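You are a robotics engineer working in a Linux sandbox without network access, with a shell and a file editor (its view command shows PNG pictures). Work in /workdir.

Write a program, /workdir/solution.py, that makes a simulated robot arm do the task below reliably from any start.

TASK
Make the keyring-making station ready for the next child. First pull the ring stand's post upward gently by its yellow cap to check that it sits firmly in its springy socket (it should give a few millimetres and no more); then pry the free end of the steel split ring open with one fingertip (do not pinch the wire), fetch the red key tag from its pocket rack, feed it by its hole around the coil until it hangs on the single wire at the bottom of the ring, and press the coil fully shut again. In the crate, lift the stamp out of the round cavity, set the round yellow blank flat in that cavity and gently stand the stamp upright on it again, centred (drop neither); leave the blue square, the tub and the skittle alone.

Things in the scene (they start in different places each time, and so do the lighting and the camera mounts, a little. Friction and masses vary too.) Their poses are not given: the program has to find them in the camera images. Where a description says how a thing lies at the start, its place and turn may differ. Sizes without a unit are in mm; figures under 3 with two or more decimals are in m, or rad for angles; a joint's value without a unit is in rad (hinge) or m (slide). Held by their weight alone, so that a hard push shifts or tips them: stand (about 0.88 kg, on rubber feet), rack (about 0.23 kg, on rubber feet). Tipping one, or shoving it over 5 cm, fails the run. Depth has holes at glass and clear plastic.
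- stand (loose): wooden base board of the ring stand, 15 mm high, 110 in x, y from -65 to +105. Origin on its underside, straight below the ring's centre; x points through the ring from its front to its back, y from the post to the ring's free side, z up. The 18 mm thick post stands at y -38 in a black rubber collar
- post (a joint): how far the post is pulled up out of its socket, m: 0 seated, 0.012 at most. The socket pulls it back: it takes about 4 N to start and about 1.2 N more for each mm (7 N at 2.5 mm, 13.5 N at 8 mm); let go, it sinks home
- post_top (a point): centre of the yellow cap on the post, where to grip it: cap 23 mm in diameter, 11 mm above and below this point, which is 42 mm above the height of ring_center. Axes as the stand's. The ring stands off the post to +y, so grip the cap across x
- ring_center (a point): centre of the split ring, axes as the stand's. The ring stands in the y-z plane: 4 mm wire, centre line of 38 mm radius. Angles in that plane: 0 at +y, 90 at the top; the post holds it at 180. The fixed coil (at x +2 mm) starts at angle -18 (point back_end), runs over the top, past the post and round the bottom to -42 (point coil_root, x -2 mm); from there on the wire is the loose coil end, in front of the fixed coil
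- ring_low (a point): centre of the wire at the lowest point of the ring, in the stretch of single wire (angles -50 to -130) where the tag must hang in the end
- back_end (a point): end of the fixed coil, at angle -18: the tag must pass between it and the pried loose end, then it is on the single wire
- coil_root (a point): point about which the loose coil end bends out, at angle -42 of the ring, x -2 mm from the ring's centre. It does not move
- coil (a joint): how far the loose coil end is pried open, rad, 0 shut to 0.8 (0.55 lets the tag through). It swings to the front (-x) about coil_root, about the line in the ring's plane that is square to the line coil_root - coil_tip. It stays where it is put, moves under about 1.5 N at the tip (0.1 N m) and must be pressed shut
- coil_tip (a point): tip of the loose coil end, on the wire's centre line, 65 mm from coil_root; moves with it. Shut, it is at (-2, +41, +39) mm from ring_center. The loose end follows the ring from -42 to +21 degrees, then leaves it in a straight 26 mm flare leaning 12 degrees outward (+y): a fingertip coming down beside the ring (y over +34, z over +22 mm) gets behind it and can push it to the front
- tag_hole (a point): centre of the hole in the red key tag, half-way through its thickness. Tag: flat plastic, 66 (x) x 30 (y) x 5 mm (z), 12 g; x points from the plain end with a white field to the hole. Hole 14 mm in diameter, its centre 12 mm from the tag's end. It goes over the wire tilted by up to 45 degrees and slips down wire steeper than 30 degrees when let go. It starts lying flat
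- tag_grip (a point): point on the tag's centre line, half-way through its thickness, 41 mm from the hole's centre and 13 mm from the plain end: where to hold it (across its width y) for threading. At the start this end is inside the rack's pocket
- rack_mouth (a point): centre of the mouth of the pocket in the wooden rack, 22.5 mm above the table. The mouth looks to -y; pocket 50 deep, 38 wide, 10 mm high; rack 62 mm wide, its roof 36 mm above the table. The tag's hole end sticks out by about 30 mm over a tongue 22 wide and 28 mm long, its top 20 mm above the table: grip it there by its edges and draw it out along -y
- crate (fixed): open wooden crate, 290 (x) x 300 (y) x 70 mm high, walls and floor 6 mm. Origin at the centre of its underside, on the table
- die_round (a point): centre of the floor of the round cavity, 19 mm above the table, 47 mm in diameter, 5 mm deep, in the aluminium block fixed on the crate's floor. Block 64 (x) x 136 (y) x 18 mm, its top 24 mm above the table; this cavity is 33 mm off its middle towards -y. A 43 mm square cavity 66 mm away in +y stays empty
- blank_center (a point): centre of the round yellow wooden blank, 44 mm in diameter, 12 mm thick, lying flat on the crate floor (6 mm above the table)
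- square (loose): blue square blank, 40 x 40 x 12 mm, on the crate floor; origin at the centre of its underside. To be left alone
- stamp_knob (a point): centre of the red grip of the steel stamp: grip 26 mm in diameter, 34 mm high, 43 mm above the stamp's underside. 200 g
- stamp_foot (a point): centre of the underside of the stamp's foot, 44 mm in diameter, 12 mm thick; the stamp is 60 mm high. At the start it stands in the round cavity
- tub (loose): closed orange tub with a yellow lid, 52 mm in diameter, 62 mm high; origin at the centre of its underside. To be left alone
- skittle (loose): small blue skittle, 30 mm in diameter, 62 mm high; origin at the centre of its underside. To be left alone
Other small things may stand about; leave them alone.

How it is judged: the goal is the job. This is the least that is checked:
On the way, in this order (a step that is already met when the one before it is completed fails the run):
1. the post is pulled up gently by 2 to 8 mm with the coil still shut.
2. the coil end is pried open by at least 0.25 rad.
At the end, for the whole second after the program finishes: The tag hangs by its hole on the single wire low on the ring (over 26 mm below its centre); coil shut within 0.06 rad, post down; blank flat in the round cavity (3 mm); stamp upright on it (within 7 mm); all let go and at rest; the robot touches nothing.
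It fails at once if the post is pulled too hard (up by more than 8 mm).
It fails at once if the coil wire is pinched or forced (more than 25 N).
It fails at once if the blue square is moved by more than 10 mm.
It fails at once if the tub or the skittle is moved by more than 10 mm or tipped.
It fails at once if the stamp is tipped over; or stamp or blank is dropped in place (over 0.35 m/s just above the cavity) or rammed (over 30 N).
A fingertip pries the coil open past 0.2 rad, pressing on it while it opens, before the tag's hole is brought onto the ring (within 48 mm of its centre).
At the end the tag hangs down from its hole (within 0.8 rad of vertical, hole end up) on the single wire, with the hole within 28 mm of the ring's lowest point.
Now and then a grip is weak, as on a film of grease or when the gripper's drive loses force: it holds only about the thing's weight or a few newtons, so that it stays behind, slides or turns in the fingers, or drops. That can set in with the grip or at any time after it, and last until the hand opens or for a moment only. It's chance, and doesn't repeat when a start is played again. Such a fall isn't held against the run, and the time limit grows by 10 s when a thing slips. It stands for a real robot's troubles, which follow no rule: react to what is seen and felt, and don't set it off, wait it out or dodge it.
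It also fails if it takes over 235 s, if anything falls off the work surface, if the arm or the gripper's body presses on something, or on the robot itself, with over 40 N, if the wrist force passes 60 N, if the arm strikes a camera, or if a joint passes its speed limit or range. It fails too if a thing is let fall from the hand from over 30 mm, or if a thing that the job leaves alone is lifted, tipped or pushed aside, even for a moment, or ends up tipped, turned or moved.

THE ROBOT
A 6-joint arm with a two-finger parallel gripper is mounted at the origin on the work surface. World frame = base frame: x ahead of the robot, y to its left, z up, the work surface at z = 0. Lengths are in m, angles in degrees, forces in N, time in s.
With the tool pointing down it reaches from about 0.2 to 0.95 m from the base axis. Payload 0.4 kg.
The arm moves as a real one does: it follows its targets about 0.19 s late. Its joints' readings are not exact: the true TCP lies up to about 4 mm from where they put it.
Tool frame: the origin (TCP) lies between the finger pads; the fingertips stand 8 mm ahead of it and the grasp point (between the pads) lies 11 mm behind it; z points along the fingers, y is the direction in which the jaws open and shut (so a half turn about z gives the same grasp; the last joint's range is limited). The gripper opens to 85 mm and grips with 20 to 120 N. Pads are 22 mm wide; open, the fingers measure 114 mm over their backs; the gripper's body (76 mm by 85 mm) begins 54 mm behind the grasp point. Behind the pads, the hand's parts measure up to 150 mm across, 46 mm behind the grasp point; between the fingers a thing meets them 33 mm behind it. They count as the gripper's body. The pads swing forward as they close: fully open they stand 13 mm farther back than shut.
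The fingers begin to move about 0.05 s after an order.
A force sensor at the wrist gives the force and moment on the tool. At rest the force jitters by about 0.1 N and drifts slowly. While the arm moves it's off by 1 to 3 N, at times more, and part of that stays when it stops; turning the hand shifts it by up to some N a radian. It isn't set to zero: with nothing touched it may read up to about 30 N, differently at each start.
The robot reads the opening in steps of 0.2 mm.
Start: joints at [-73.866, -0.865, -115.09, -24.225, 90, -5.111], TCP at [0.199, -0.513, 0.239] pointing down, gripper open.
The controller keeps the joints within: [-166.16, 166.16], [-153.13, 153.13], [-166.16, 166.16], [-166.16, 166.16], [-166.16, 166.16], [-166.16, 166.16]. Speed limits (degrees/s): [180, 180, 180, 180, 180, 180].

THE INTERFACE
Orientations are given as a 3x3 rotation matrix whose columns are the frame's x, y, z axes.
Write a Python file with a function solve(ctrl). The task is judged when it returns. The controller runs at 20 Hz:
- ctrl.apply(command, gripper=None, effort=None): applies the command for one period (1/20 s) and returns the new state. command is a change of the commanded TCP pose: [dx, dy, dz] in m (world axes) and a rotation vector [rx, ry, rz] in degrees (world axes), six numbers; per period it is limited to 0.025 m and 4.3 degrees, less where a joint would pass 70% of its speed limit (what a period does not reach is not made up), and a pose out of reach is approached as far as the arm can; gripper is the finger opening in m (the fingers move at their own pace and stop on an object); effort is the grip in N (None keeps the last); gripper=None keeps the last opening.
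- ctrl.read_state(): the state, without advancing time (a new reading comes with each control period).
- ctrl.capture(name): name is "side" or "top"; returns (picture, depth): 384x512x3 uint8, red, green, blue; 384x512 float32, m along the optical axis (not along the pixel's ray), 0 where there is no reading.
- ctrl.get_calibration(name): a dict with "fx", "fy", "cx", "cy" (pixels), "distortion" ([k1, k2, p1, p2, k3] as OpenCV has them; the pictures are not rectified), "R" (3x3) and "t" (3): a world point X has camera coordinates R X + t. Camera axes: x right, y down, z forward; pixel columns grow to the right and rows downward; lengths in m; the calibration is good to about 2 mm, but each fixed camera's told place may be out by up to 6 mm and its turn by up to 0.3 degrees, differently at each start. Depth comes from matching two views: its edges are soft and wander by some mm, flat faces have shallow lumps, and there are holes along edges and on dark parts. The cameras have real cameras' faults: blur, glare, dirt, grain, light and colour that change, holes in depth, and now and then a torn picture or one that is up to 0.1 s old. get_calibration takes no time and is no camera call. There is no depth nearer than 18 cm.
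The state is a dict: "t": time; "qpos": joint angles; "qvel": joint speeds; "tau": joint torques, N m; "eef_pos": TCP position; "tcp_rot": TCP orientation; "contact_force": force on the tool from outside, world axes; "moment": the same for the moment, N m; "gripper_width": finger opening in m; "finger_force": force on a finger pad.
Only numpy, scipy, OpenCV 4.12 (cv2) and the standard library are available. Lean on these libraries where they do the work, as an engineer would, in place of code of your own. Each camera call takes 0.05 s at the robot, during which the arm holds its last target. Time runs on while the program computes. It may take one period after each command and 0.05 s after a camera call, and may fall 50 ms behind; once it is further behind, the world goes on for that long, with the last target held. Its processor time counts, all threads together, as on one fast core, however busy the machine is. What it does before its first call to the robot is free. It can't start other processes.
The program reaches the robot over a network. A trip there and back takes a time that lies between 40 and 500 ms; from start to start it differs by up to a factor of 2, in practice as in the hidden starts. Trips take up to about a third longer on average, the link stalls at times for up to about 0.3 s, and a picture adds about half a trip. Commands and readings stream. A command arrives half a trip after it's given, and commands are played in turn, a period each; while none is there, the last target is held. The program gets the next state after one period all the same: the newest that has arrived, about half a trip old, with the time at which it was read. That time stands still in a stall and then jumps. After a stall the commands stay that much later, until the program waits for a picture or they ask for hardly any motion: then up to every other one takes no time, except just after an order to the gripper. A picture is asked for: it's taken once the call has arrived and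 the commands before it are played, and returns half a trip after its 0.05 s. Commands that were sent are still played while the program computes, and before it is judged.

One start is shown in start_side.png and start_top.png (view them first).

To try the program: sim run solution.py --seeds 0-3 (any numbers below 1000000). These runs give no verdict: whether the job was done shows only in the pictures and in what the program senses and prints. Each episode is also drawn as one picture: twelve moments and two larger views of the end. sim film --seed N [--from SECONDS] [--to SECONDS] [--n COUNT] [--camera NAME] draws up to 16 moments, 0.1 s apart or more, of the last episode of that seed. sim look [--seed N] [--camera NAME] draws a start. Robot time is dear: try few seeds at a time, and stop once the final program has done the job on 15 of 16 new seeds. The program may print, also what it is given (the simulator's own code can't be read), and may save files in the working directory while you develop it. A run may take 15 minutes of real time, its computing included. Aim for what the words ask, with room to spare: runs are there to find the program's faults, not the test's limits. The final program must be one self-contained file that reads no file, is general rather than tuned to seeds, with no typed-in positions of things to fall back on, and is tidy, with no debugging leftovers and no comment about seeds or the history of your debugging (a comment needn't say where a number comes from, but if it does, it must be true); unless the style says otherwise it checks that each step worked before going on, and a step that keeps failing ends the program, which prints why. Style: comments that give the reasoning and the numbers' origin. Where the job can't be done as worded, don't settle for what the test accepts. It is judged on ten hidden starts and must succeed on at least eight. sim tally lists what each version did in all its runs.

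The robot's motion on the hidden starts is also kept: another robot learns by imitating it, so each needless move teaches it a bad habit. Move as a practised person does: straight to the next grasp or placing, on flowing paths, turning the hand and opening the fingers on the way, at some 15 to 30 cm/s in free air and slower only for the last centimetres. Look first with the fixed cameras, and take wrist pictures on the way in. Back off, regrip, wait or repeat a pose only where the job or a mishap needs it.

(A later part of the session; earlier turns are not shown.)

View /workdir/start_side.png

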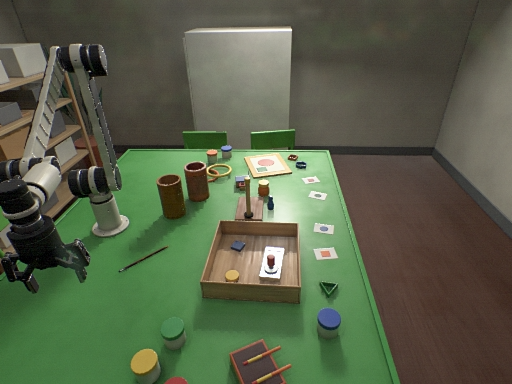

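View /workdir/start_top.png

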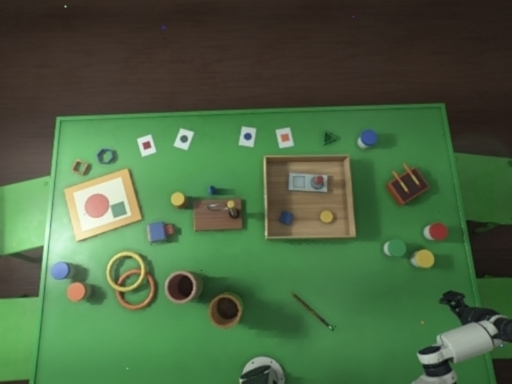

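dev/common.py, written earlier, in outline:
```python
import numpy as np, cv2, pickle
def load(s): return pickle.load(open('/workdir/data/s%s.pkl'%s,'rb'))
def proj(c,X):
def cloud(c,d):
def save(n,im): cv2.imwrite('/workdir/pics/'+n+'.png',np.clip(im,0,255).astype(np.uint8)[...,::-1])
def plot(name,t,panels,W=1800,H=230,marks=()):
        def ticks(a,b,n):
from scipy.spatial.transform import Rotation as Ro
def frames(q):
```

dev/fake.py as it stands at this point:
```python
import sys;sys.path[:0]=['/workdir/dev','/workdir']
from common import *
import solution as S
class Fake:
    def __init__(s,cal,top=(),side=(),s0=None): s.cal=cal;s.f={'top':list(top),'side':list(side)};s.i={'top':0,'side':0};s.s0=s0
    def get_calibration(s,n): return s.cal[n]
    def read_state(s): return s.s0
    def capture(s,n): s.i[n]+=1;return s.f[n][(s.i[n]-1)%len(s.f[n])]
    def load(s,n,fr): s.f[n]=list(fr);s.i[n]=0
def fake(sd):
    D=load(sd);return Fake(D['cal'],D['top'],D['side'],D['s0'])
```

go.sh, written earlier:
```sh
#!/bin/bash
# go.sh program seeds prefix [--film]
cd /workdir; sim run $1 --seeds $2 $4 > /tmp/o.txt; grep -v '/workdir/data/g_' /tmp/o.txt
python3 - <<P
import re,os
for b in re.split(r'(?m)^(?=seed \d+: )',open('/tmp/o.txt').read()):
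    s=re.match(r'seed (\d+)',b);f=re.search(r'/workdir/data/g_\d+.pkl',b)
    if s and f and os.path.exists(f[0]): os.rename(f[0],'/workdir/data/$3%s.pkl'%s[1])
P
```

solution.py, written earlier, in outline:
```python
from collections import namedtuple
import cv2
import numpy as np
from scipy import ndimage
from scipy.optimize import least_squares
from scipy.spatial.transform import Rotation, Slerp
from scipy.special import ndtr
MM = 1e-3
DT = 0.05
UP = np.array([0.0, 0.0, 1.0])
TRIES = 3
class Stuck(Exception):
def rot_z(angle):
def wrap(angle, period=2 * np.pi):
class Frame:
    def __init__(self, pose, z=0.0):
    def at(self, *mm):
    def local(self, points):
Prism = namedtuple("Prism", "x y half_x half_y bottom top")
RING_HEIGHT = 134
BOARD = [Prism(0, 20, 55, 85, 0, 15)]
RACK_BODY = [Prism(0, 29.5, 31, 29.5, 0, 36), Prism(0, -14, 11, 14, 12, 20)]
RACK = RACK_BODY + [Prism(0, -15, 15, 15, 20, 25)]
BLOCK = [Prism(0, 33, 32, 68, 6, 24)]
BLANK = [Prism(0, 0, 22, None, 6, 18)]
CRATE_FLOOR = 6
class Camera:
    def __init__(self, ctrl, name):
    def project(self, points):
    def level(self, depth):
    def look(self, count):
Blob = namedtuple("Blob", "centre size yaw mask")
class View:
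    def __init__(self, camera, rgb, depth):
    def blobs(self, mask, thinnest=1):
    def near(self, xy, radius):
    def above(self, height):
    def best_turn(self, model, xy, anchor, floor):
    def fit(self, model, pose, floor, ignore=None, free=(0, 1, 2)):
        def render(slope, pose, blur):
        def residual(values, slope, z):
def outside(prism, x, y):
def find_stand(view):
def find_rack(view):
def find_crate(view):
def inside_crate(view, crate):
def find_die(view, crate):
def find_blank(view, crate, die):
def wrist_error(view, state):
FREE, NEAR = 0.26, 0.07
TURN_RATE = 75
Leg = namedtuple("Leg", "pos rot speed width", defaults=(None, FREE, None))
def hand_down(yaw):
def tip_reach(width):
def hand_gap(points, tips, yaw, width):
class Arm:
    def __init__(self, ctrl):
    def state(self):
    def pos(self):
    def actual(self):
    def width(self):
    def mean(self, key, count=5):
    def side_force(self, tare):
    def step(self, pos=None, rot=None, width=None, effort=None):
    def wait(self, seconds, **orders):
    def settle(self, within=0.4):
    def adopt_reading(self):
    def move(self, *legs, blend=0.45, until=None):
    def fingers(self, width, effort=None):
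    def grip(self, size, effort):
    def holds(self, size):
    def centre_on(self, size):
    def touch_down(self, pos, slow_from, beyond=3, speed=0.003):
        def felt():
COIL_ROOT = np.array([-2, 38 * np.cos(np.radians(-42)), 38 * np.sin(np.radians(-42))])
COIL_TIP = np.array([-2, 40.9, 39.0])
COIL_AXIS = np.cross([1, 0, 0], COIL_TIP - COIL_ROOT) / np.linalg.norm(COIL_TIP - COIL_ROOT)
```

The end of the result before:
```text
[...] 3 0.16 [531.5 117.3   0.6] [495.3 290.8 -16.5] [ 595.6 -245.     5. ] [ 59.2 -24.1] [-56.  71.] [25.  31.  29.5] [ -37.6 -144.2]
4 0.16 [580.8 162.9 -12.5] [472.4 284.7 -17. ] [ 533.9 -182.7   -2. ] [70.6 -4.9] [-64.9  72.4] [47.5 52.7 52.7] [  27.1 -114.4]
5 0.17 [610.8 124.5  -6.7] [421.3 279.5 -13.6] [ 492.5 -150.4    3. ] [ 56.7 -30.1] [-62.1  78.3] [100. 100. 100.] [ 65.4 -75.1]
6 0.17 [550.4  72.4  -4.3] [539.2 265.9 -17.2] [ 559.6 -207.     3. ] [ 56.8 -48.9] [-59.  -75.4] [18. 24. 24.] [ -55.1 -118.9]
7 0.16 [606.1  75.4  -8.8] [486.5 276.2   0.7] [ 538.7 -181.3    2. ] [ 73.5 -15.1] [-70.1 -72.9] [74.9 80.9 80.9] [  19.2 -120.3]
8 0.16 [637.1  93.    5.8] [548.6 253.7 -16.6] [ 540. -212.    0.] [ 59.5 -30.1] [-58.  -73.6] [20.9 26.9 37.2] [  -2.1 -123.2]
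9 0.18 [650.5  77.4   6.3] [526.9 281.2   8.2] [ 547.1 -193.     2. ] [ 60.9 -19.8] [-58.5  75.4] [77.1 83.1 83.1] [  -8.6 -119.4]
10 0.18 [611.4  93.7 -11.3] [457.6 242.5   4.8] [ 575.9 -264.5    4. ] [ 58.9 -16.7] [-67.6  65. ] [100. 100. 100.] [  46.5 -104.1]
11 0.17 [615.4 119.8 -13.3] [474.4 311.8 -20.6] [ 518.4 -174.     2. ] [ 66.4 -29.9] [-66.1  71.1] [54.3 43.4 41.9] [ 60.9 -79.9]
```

```bash
cd /workdir; dev/go.sh dev/run.py 1 r --film; cat > dev/pl.py <<'E'
import sys
from common import *
def get(n):
    D=pickle.load(open('/workdir/data/%s.pkl'%n,'rb'));L=D['L'];D['g']=lambda k:np.array([l[k] for l in L]);return D
if __name__=='__main__':
    D=get(sys.argv[1]);g=D['g'];t=g('t');print([(k,round(t[i-1],1)) for k,i,v in D['N'] if k[0]!='_'])
    a,b=(float(x) for x in sys.argv[2:4]) if len(sys.argv)>2 else (0,1e9);m=(t>=a)&(t<=b)
    z=lambda x:x[m]-x[m][0]
    plot('p',t[m],[('pos mm',z(g('eef_pos'))*1e3),('F',np.clip(z(g('contact_force')),-25,25)),('M',np.clip(z(g('moment')),-2,2)),('finger',np.log10(g('finger_force')[m]+1)),('w',g('gripper_width')[m]*1e3),('speed',np.linalg.norm(np.gradient(g('eef_pos'),axis=0),axis=1)[m]*20)])
E
cd dev; python3 pl.py r1
```

View /workdir/pics/p.png

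```text
seed 1: ran (49.17 s, 0.3 s of it while the program computed)
  peaks (forces smoothed over 0.04 s; joint_speed as a share of its limit): {'wrist_N': 14.2, 'joint_speed': 0.46}
  printed:
    8.3 pinch [-0.0017 -0.0003  0.    ]
    10.3 held [7.6901 0.0042]
    14.9 pried 0.9663
    17.6 gripped 28.938
    17.6 spot [0.4689 0.1591 0.0075]
    20.3 touch [1.     0.0012]
    22.4 regripped 27.825
    43.6 pressed 0.85
seed 1 drawn, picture: /workdir/pics/film_20_1.png
1 run
[('pinch', np.float64(8.3)), ('pull', np.float64(8.7)), ('held', np.float64(10.3)), ('pry', np.float64(11.7)), ('pried', np.float64(14.9)), ('rack', np.float64(17.3)), ('gripped', np.float64(17.6)), ('spot', np.float64(17.6)), ('touch', np.float64(20.3)), ('regripped', np.float64(22.4)), ('front', np.float64(25.3)), ('hover', np.float64(27.8)), ('threaded', np.float64(38.2)), ('retreat', np.float64(38.8)), ('shut', np.float64(40.8)), ('pressed', np.float64(43.6)), ('away', np.float64(46.6))]
```

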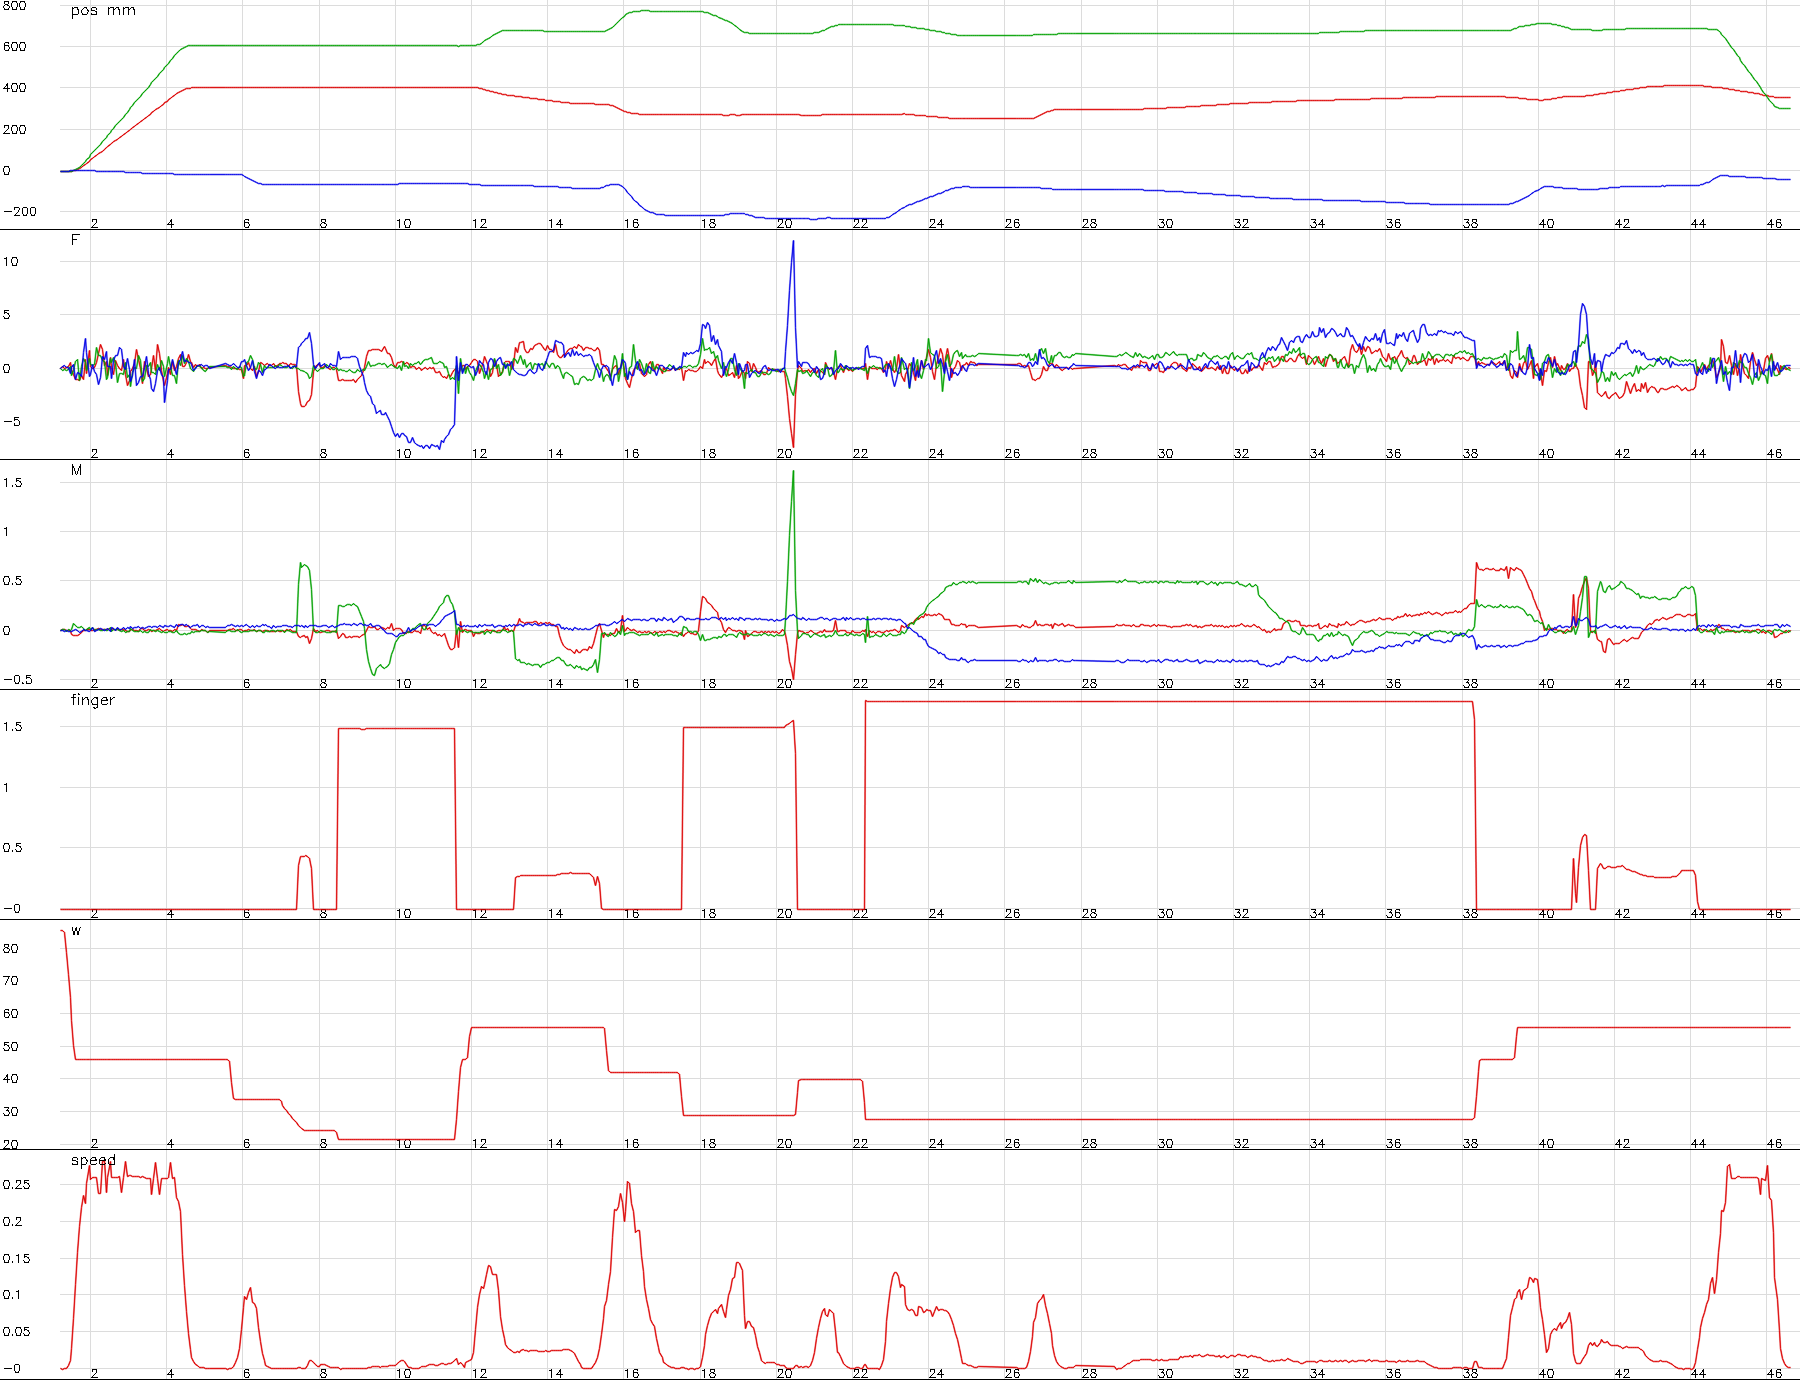

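View /workdir/pics/film_20_1.png

```bash
cd /workdir/dev; cat > caps.py <<'E'
import sys
from fake import *
from pl import get
def groups(D):
    G={}
    for n,i,s,f in D['C']: G.setdefault((i,n),[]).append((s,f))
    return G
def setup(D):
    G=groups(D);f=Fake(D['cal']);top=S.Camera(f,'top');side=S.Camera(f,'side');cams=dict(top=top,side=side)
    def view(k):
        f.load(k[1],[x[1] for x in G[k]]);return cams[k[1]].look(len(G[k]))
    return G,view
if __name__=='__main__':
    D=get(sys.argv[1]);G,view=setup(D);V0=view((0,'top'));st=S.find_stand(V0);cols={'top':[],'side':[]}
    for k in G:
        V=view(k);u,v=V.camera.project(st.at(-35,20,-10))[0].astype(int);w=np.s_[v-32:v+32,u-32:u+32]
        if k[1]=='top':
            z=V.z[w]/200
            try: print(k,((S.find_stand(V).pose-st.pose)*[1e3,1e3,57.3]).round(1))
            except Exception as e: print(k,e)
        else: z=(st.local(V.points[w])[...,1]+100)/250
        zi=cv2.applyColorMap(np.clip(np.nan_to_num(z)*255,0,255).astype(np.uint8),cv2.COLORMAP_TURBO)[...,::-1].copy();zi[np.isnan(z)]=255
        cols[k[1]].append(np.vstack([cv2.resize(V.rgb[w],None,fx=6,fy=6,interpolation=cv2.INTER_CUBIC),cv2.resize(zi,None,fx=6,fy=6,interpolation=0)]))
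    n=max(len(c) for c in cols.values())
    save('c',np.vstack([np.hstack([c[0]*0]*(n-len(c))+c) for c in cols.values() if c]))
E
python3 -W ignore caps.py r1
```

View /workdir/pics/c.png

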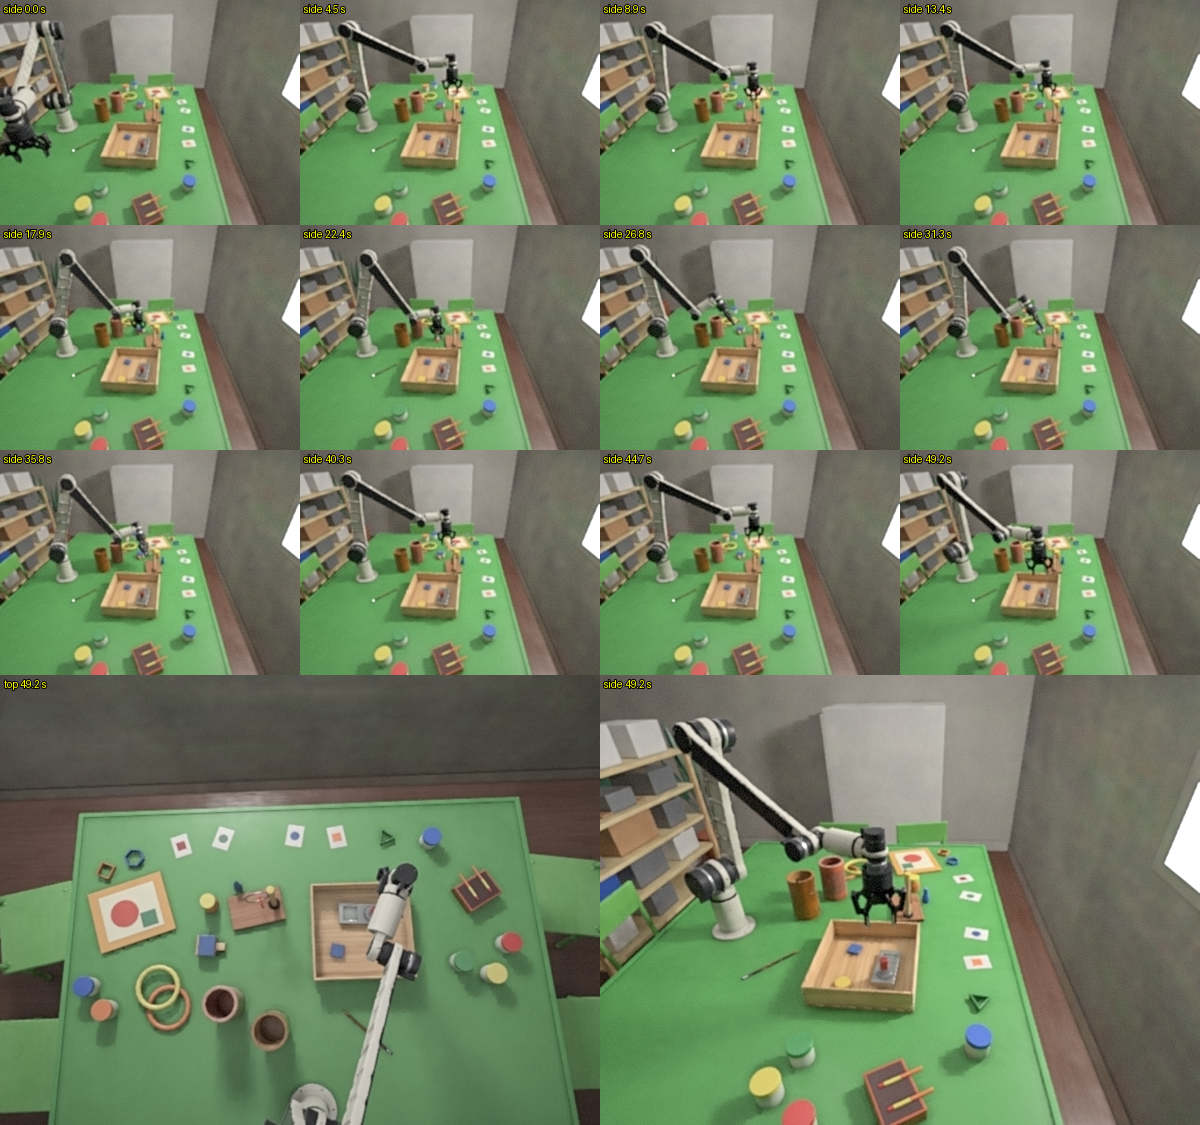

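```text
(0, 'top') [0. 0. 0.]
(79, 'top') the ring stand is not in sight
(475, 'top') [ 1.1 -2.2  0.6]
(507, 'top') [ 1.7 -2.7  1. ]
(863, 'top') [ 1.2 -2.5  0.1]
```

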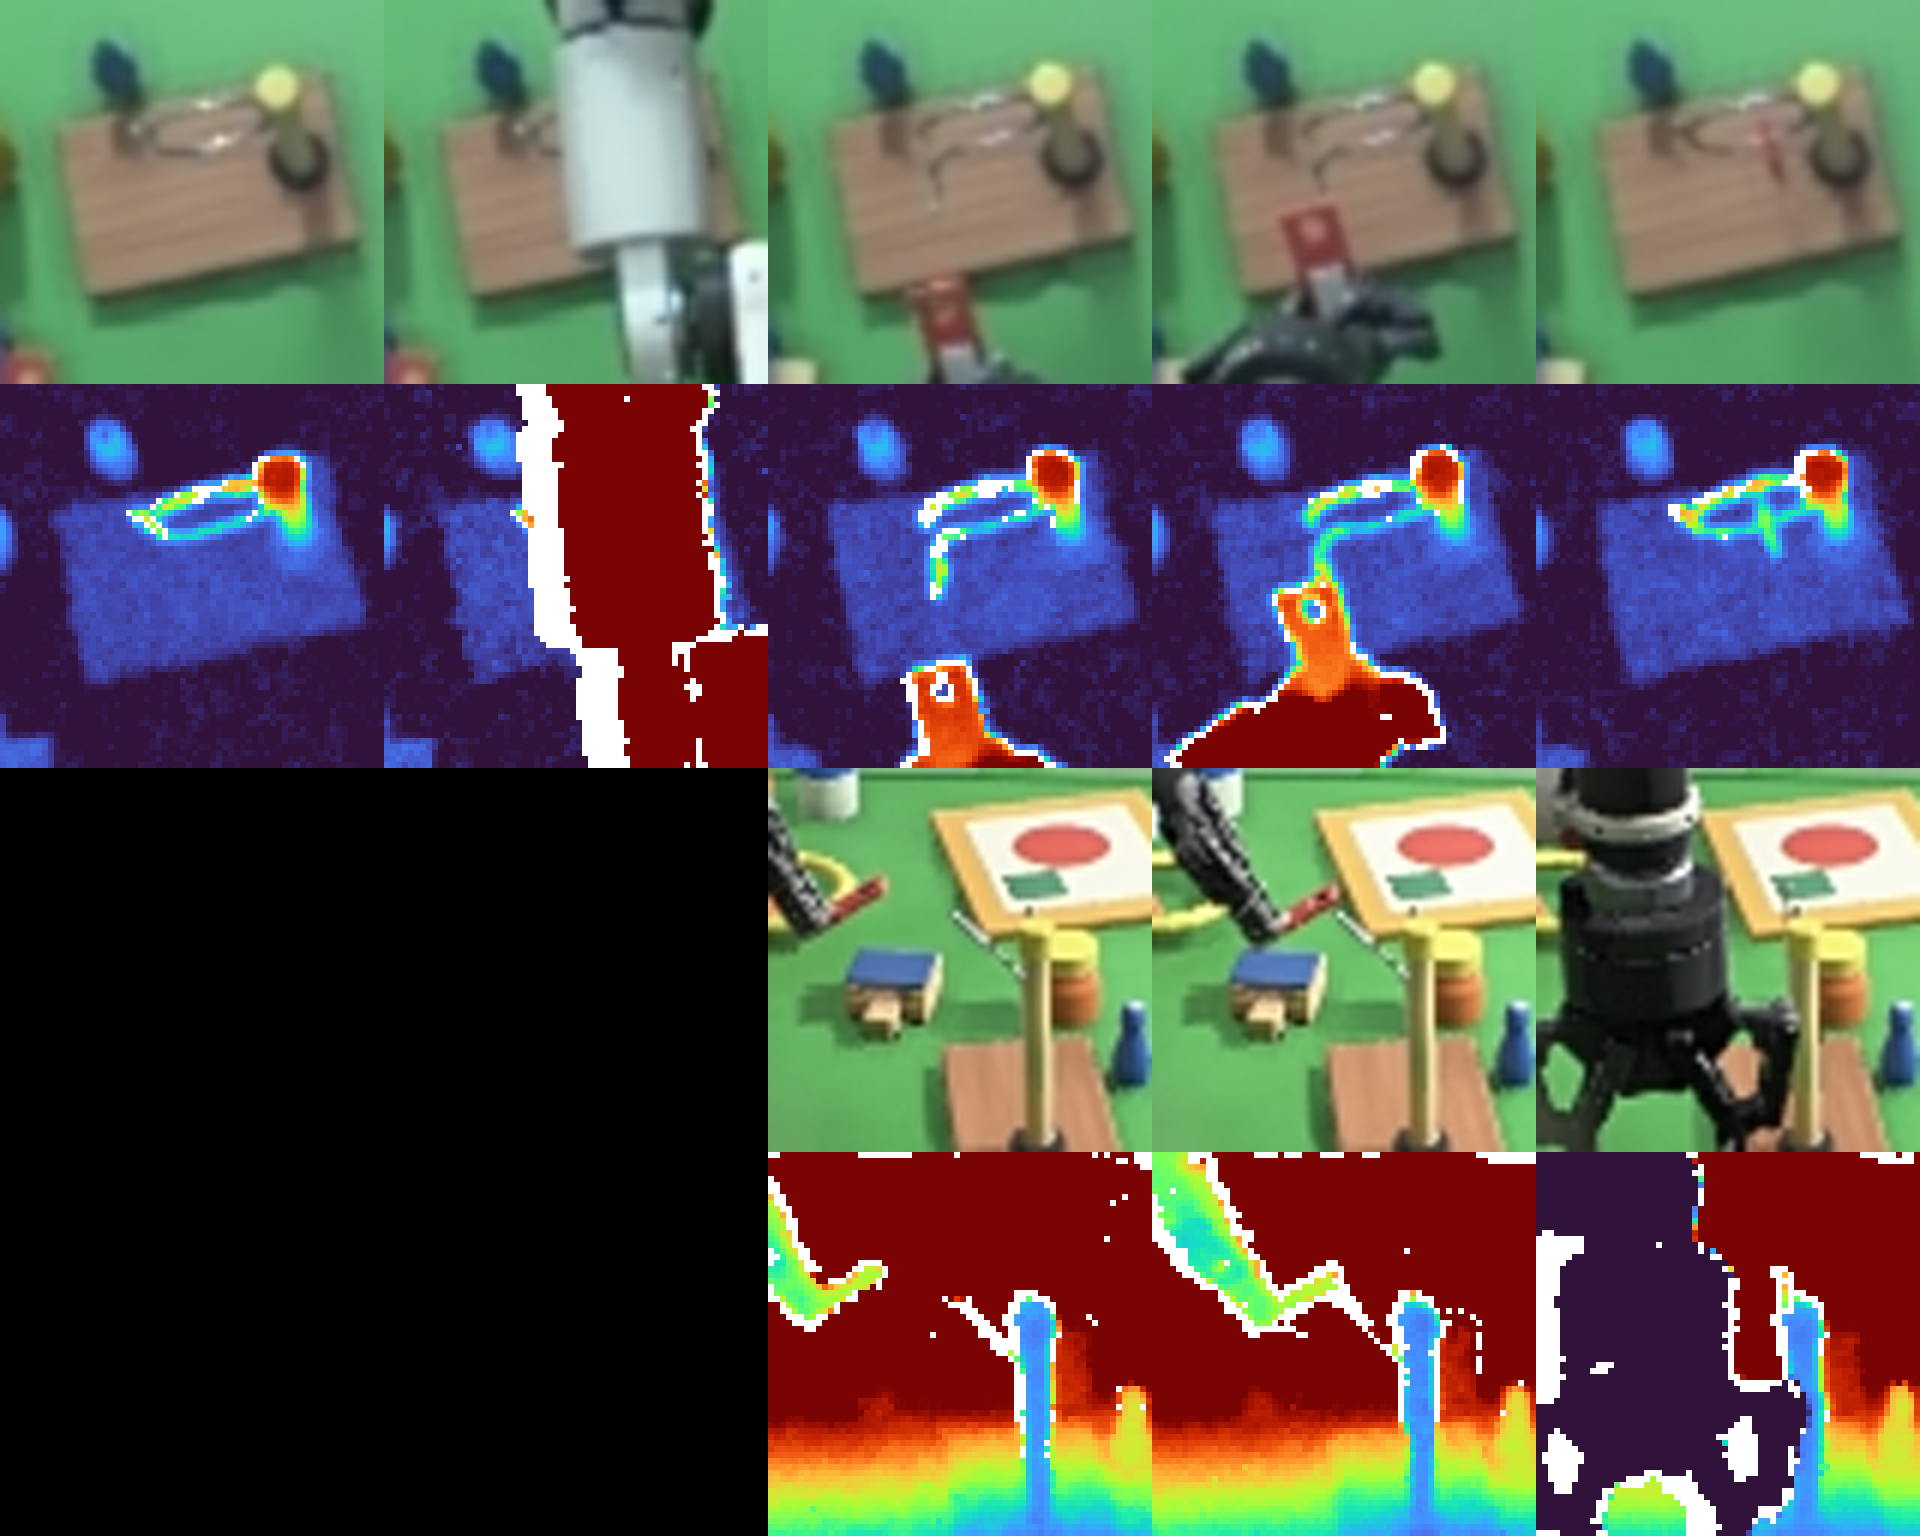

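```bash
cd /workdir/dev; cat > pl2.py <<'E'
import sys
from pl import *
import solution as S
D=get(sys.argv[1]);g=D['g'];t=g('t');a,b=(float(x) for x in sys.argv[2:4]);m=(t>=a)&(t<=b)
N={k:v for k,i,v in D['N']};Z=S.rot_z(N['_pry']['stand'][2])
p=g('eef_pos');c=np.cumsum(g('cmd')[:,:3],0);i=[i for k,i,v in D['N'] if k=='pull'][0]-1;c+=p[i]-c[i]
p=p@Z*1e3;c=c@Z*1e3;z=lambda x:x[m]-x[m][:3].mean(0)
plot('p',t[m],[(n,np.c_[p[m,k],c[m,k]]) for k,n in enumerate('xyz')]+[('F',np.clip(z(g('contact_force')@Z),-25,25)),('M',np.clip(z(g('moment')@Z),-2,2)),('finger',np.minimum(g('finger_force')[m],4)),('w',g('gripper_width')[m]*1e3)],H=200)
E
PYTHONPATH=/workdir python3 pl2.py r1 6.8 11.9
```

View /workdir/pics/p.png

```text
Traceback (most recent call last):
  File "/workdir/dev/pl2.py", line 2, in <module>
    from pl import *
  File "/workdir/dev/pl.py", line 2, in <module>
    from common import *
  File "/workdir/dev/common.py", line 1, in <module>
    import numpy as np, cv2, pickle
ModuleNotFoundError: No module named 'cv2'
```

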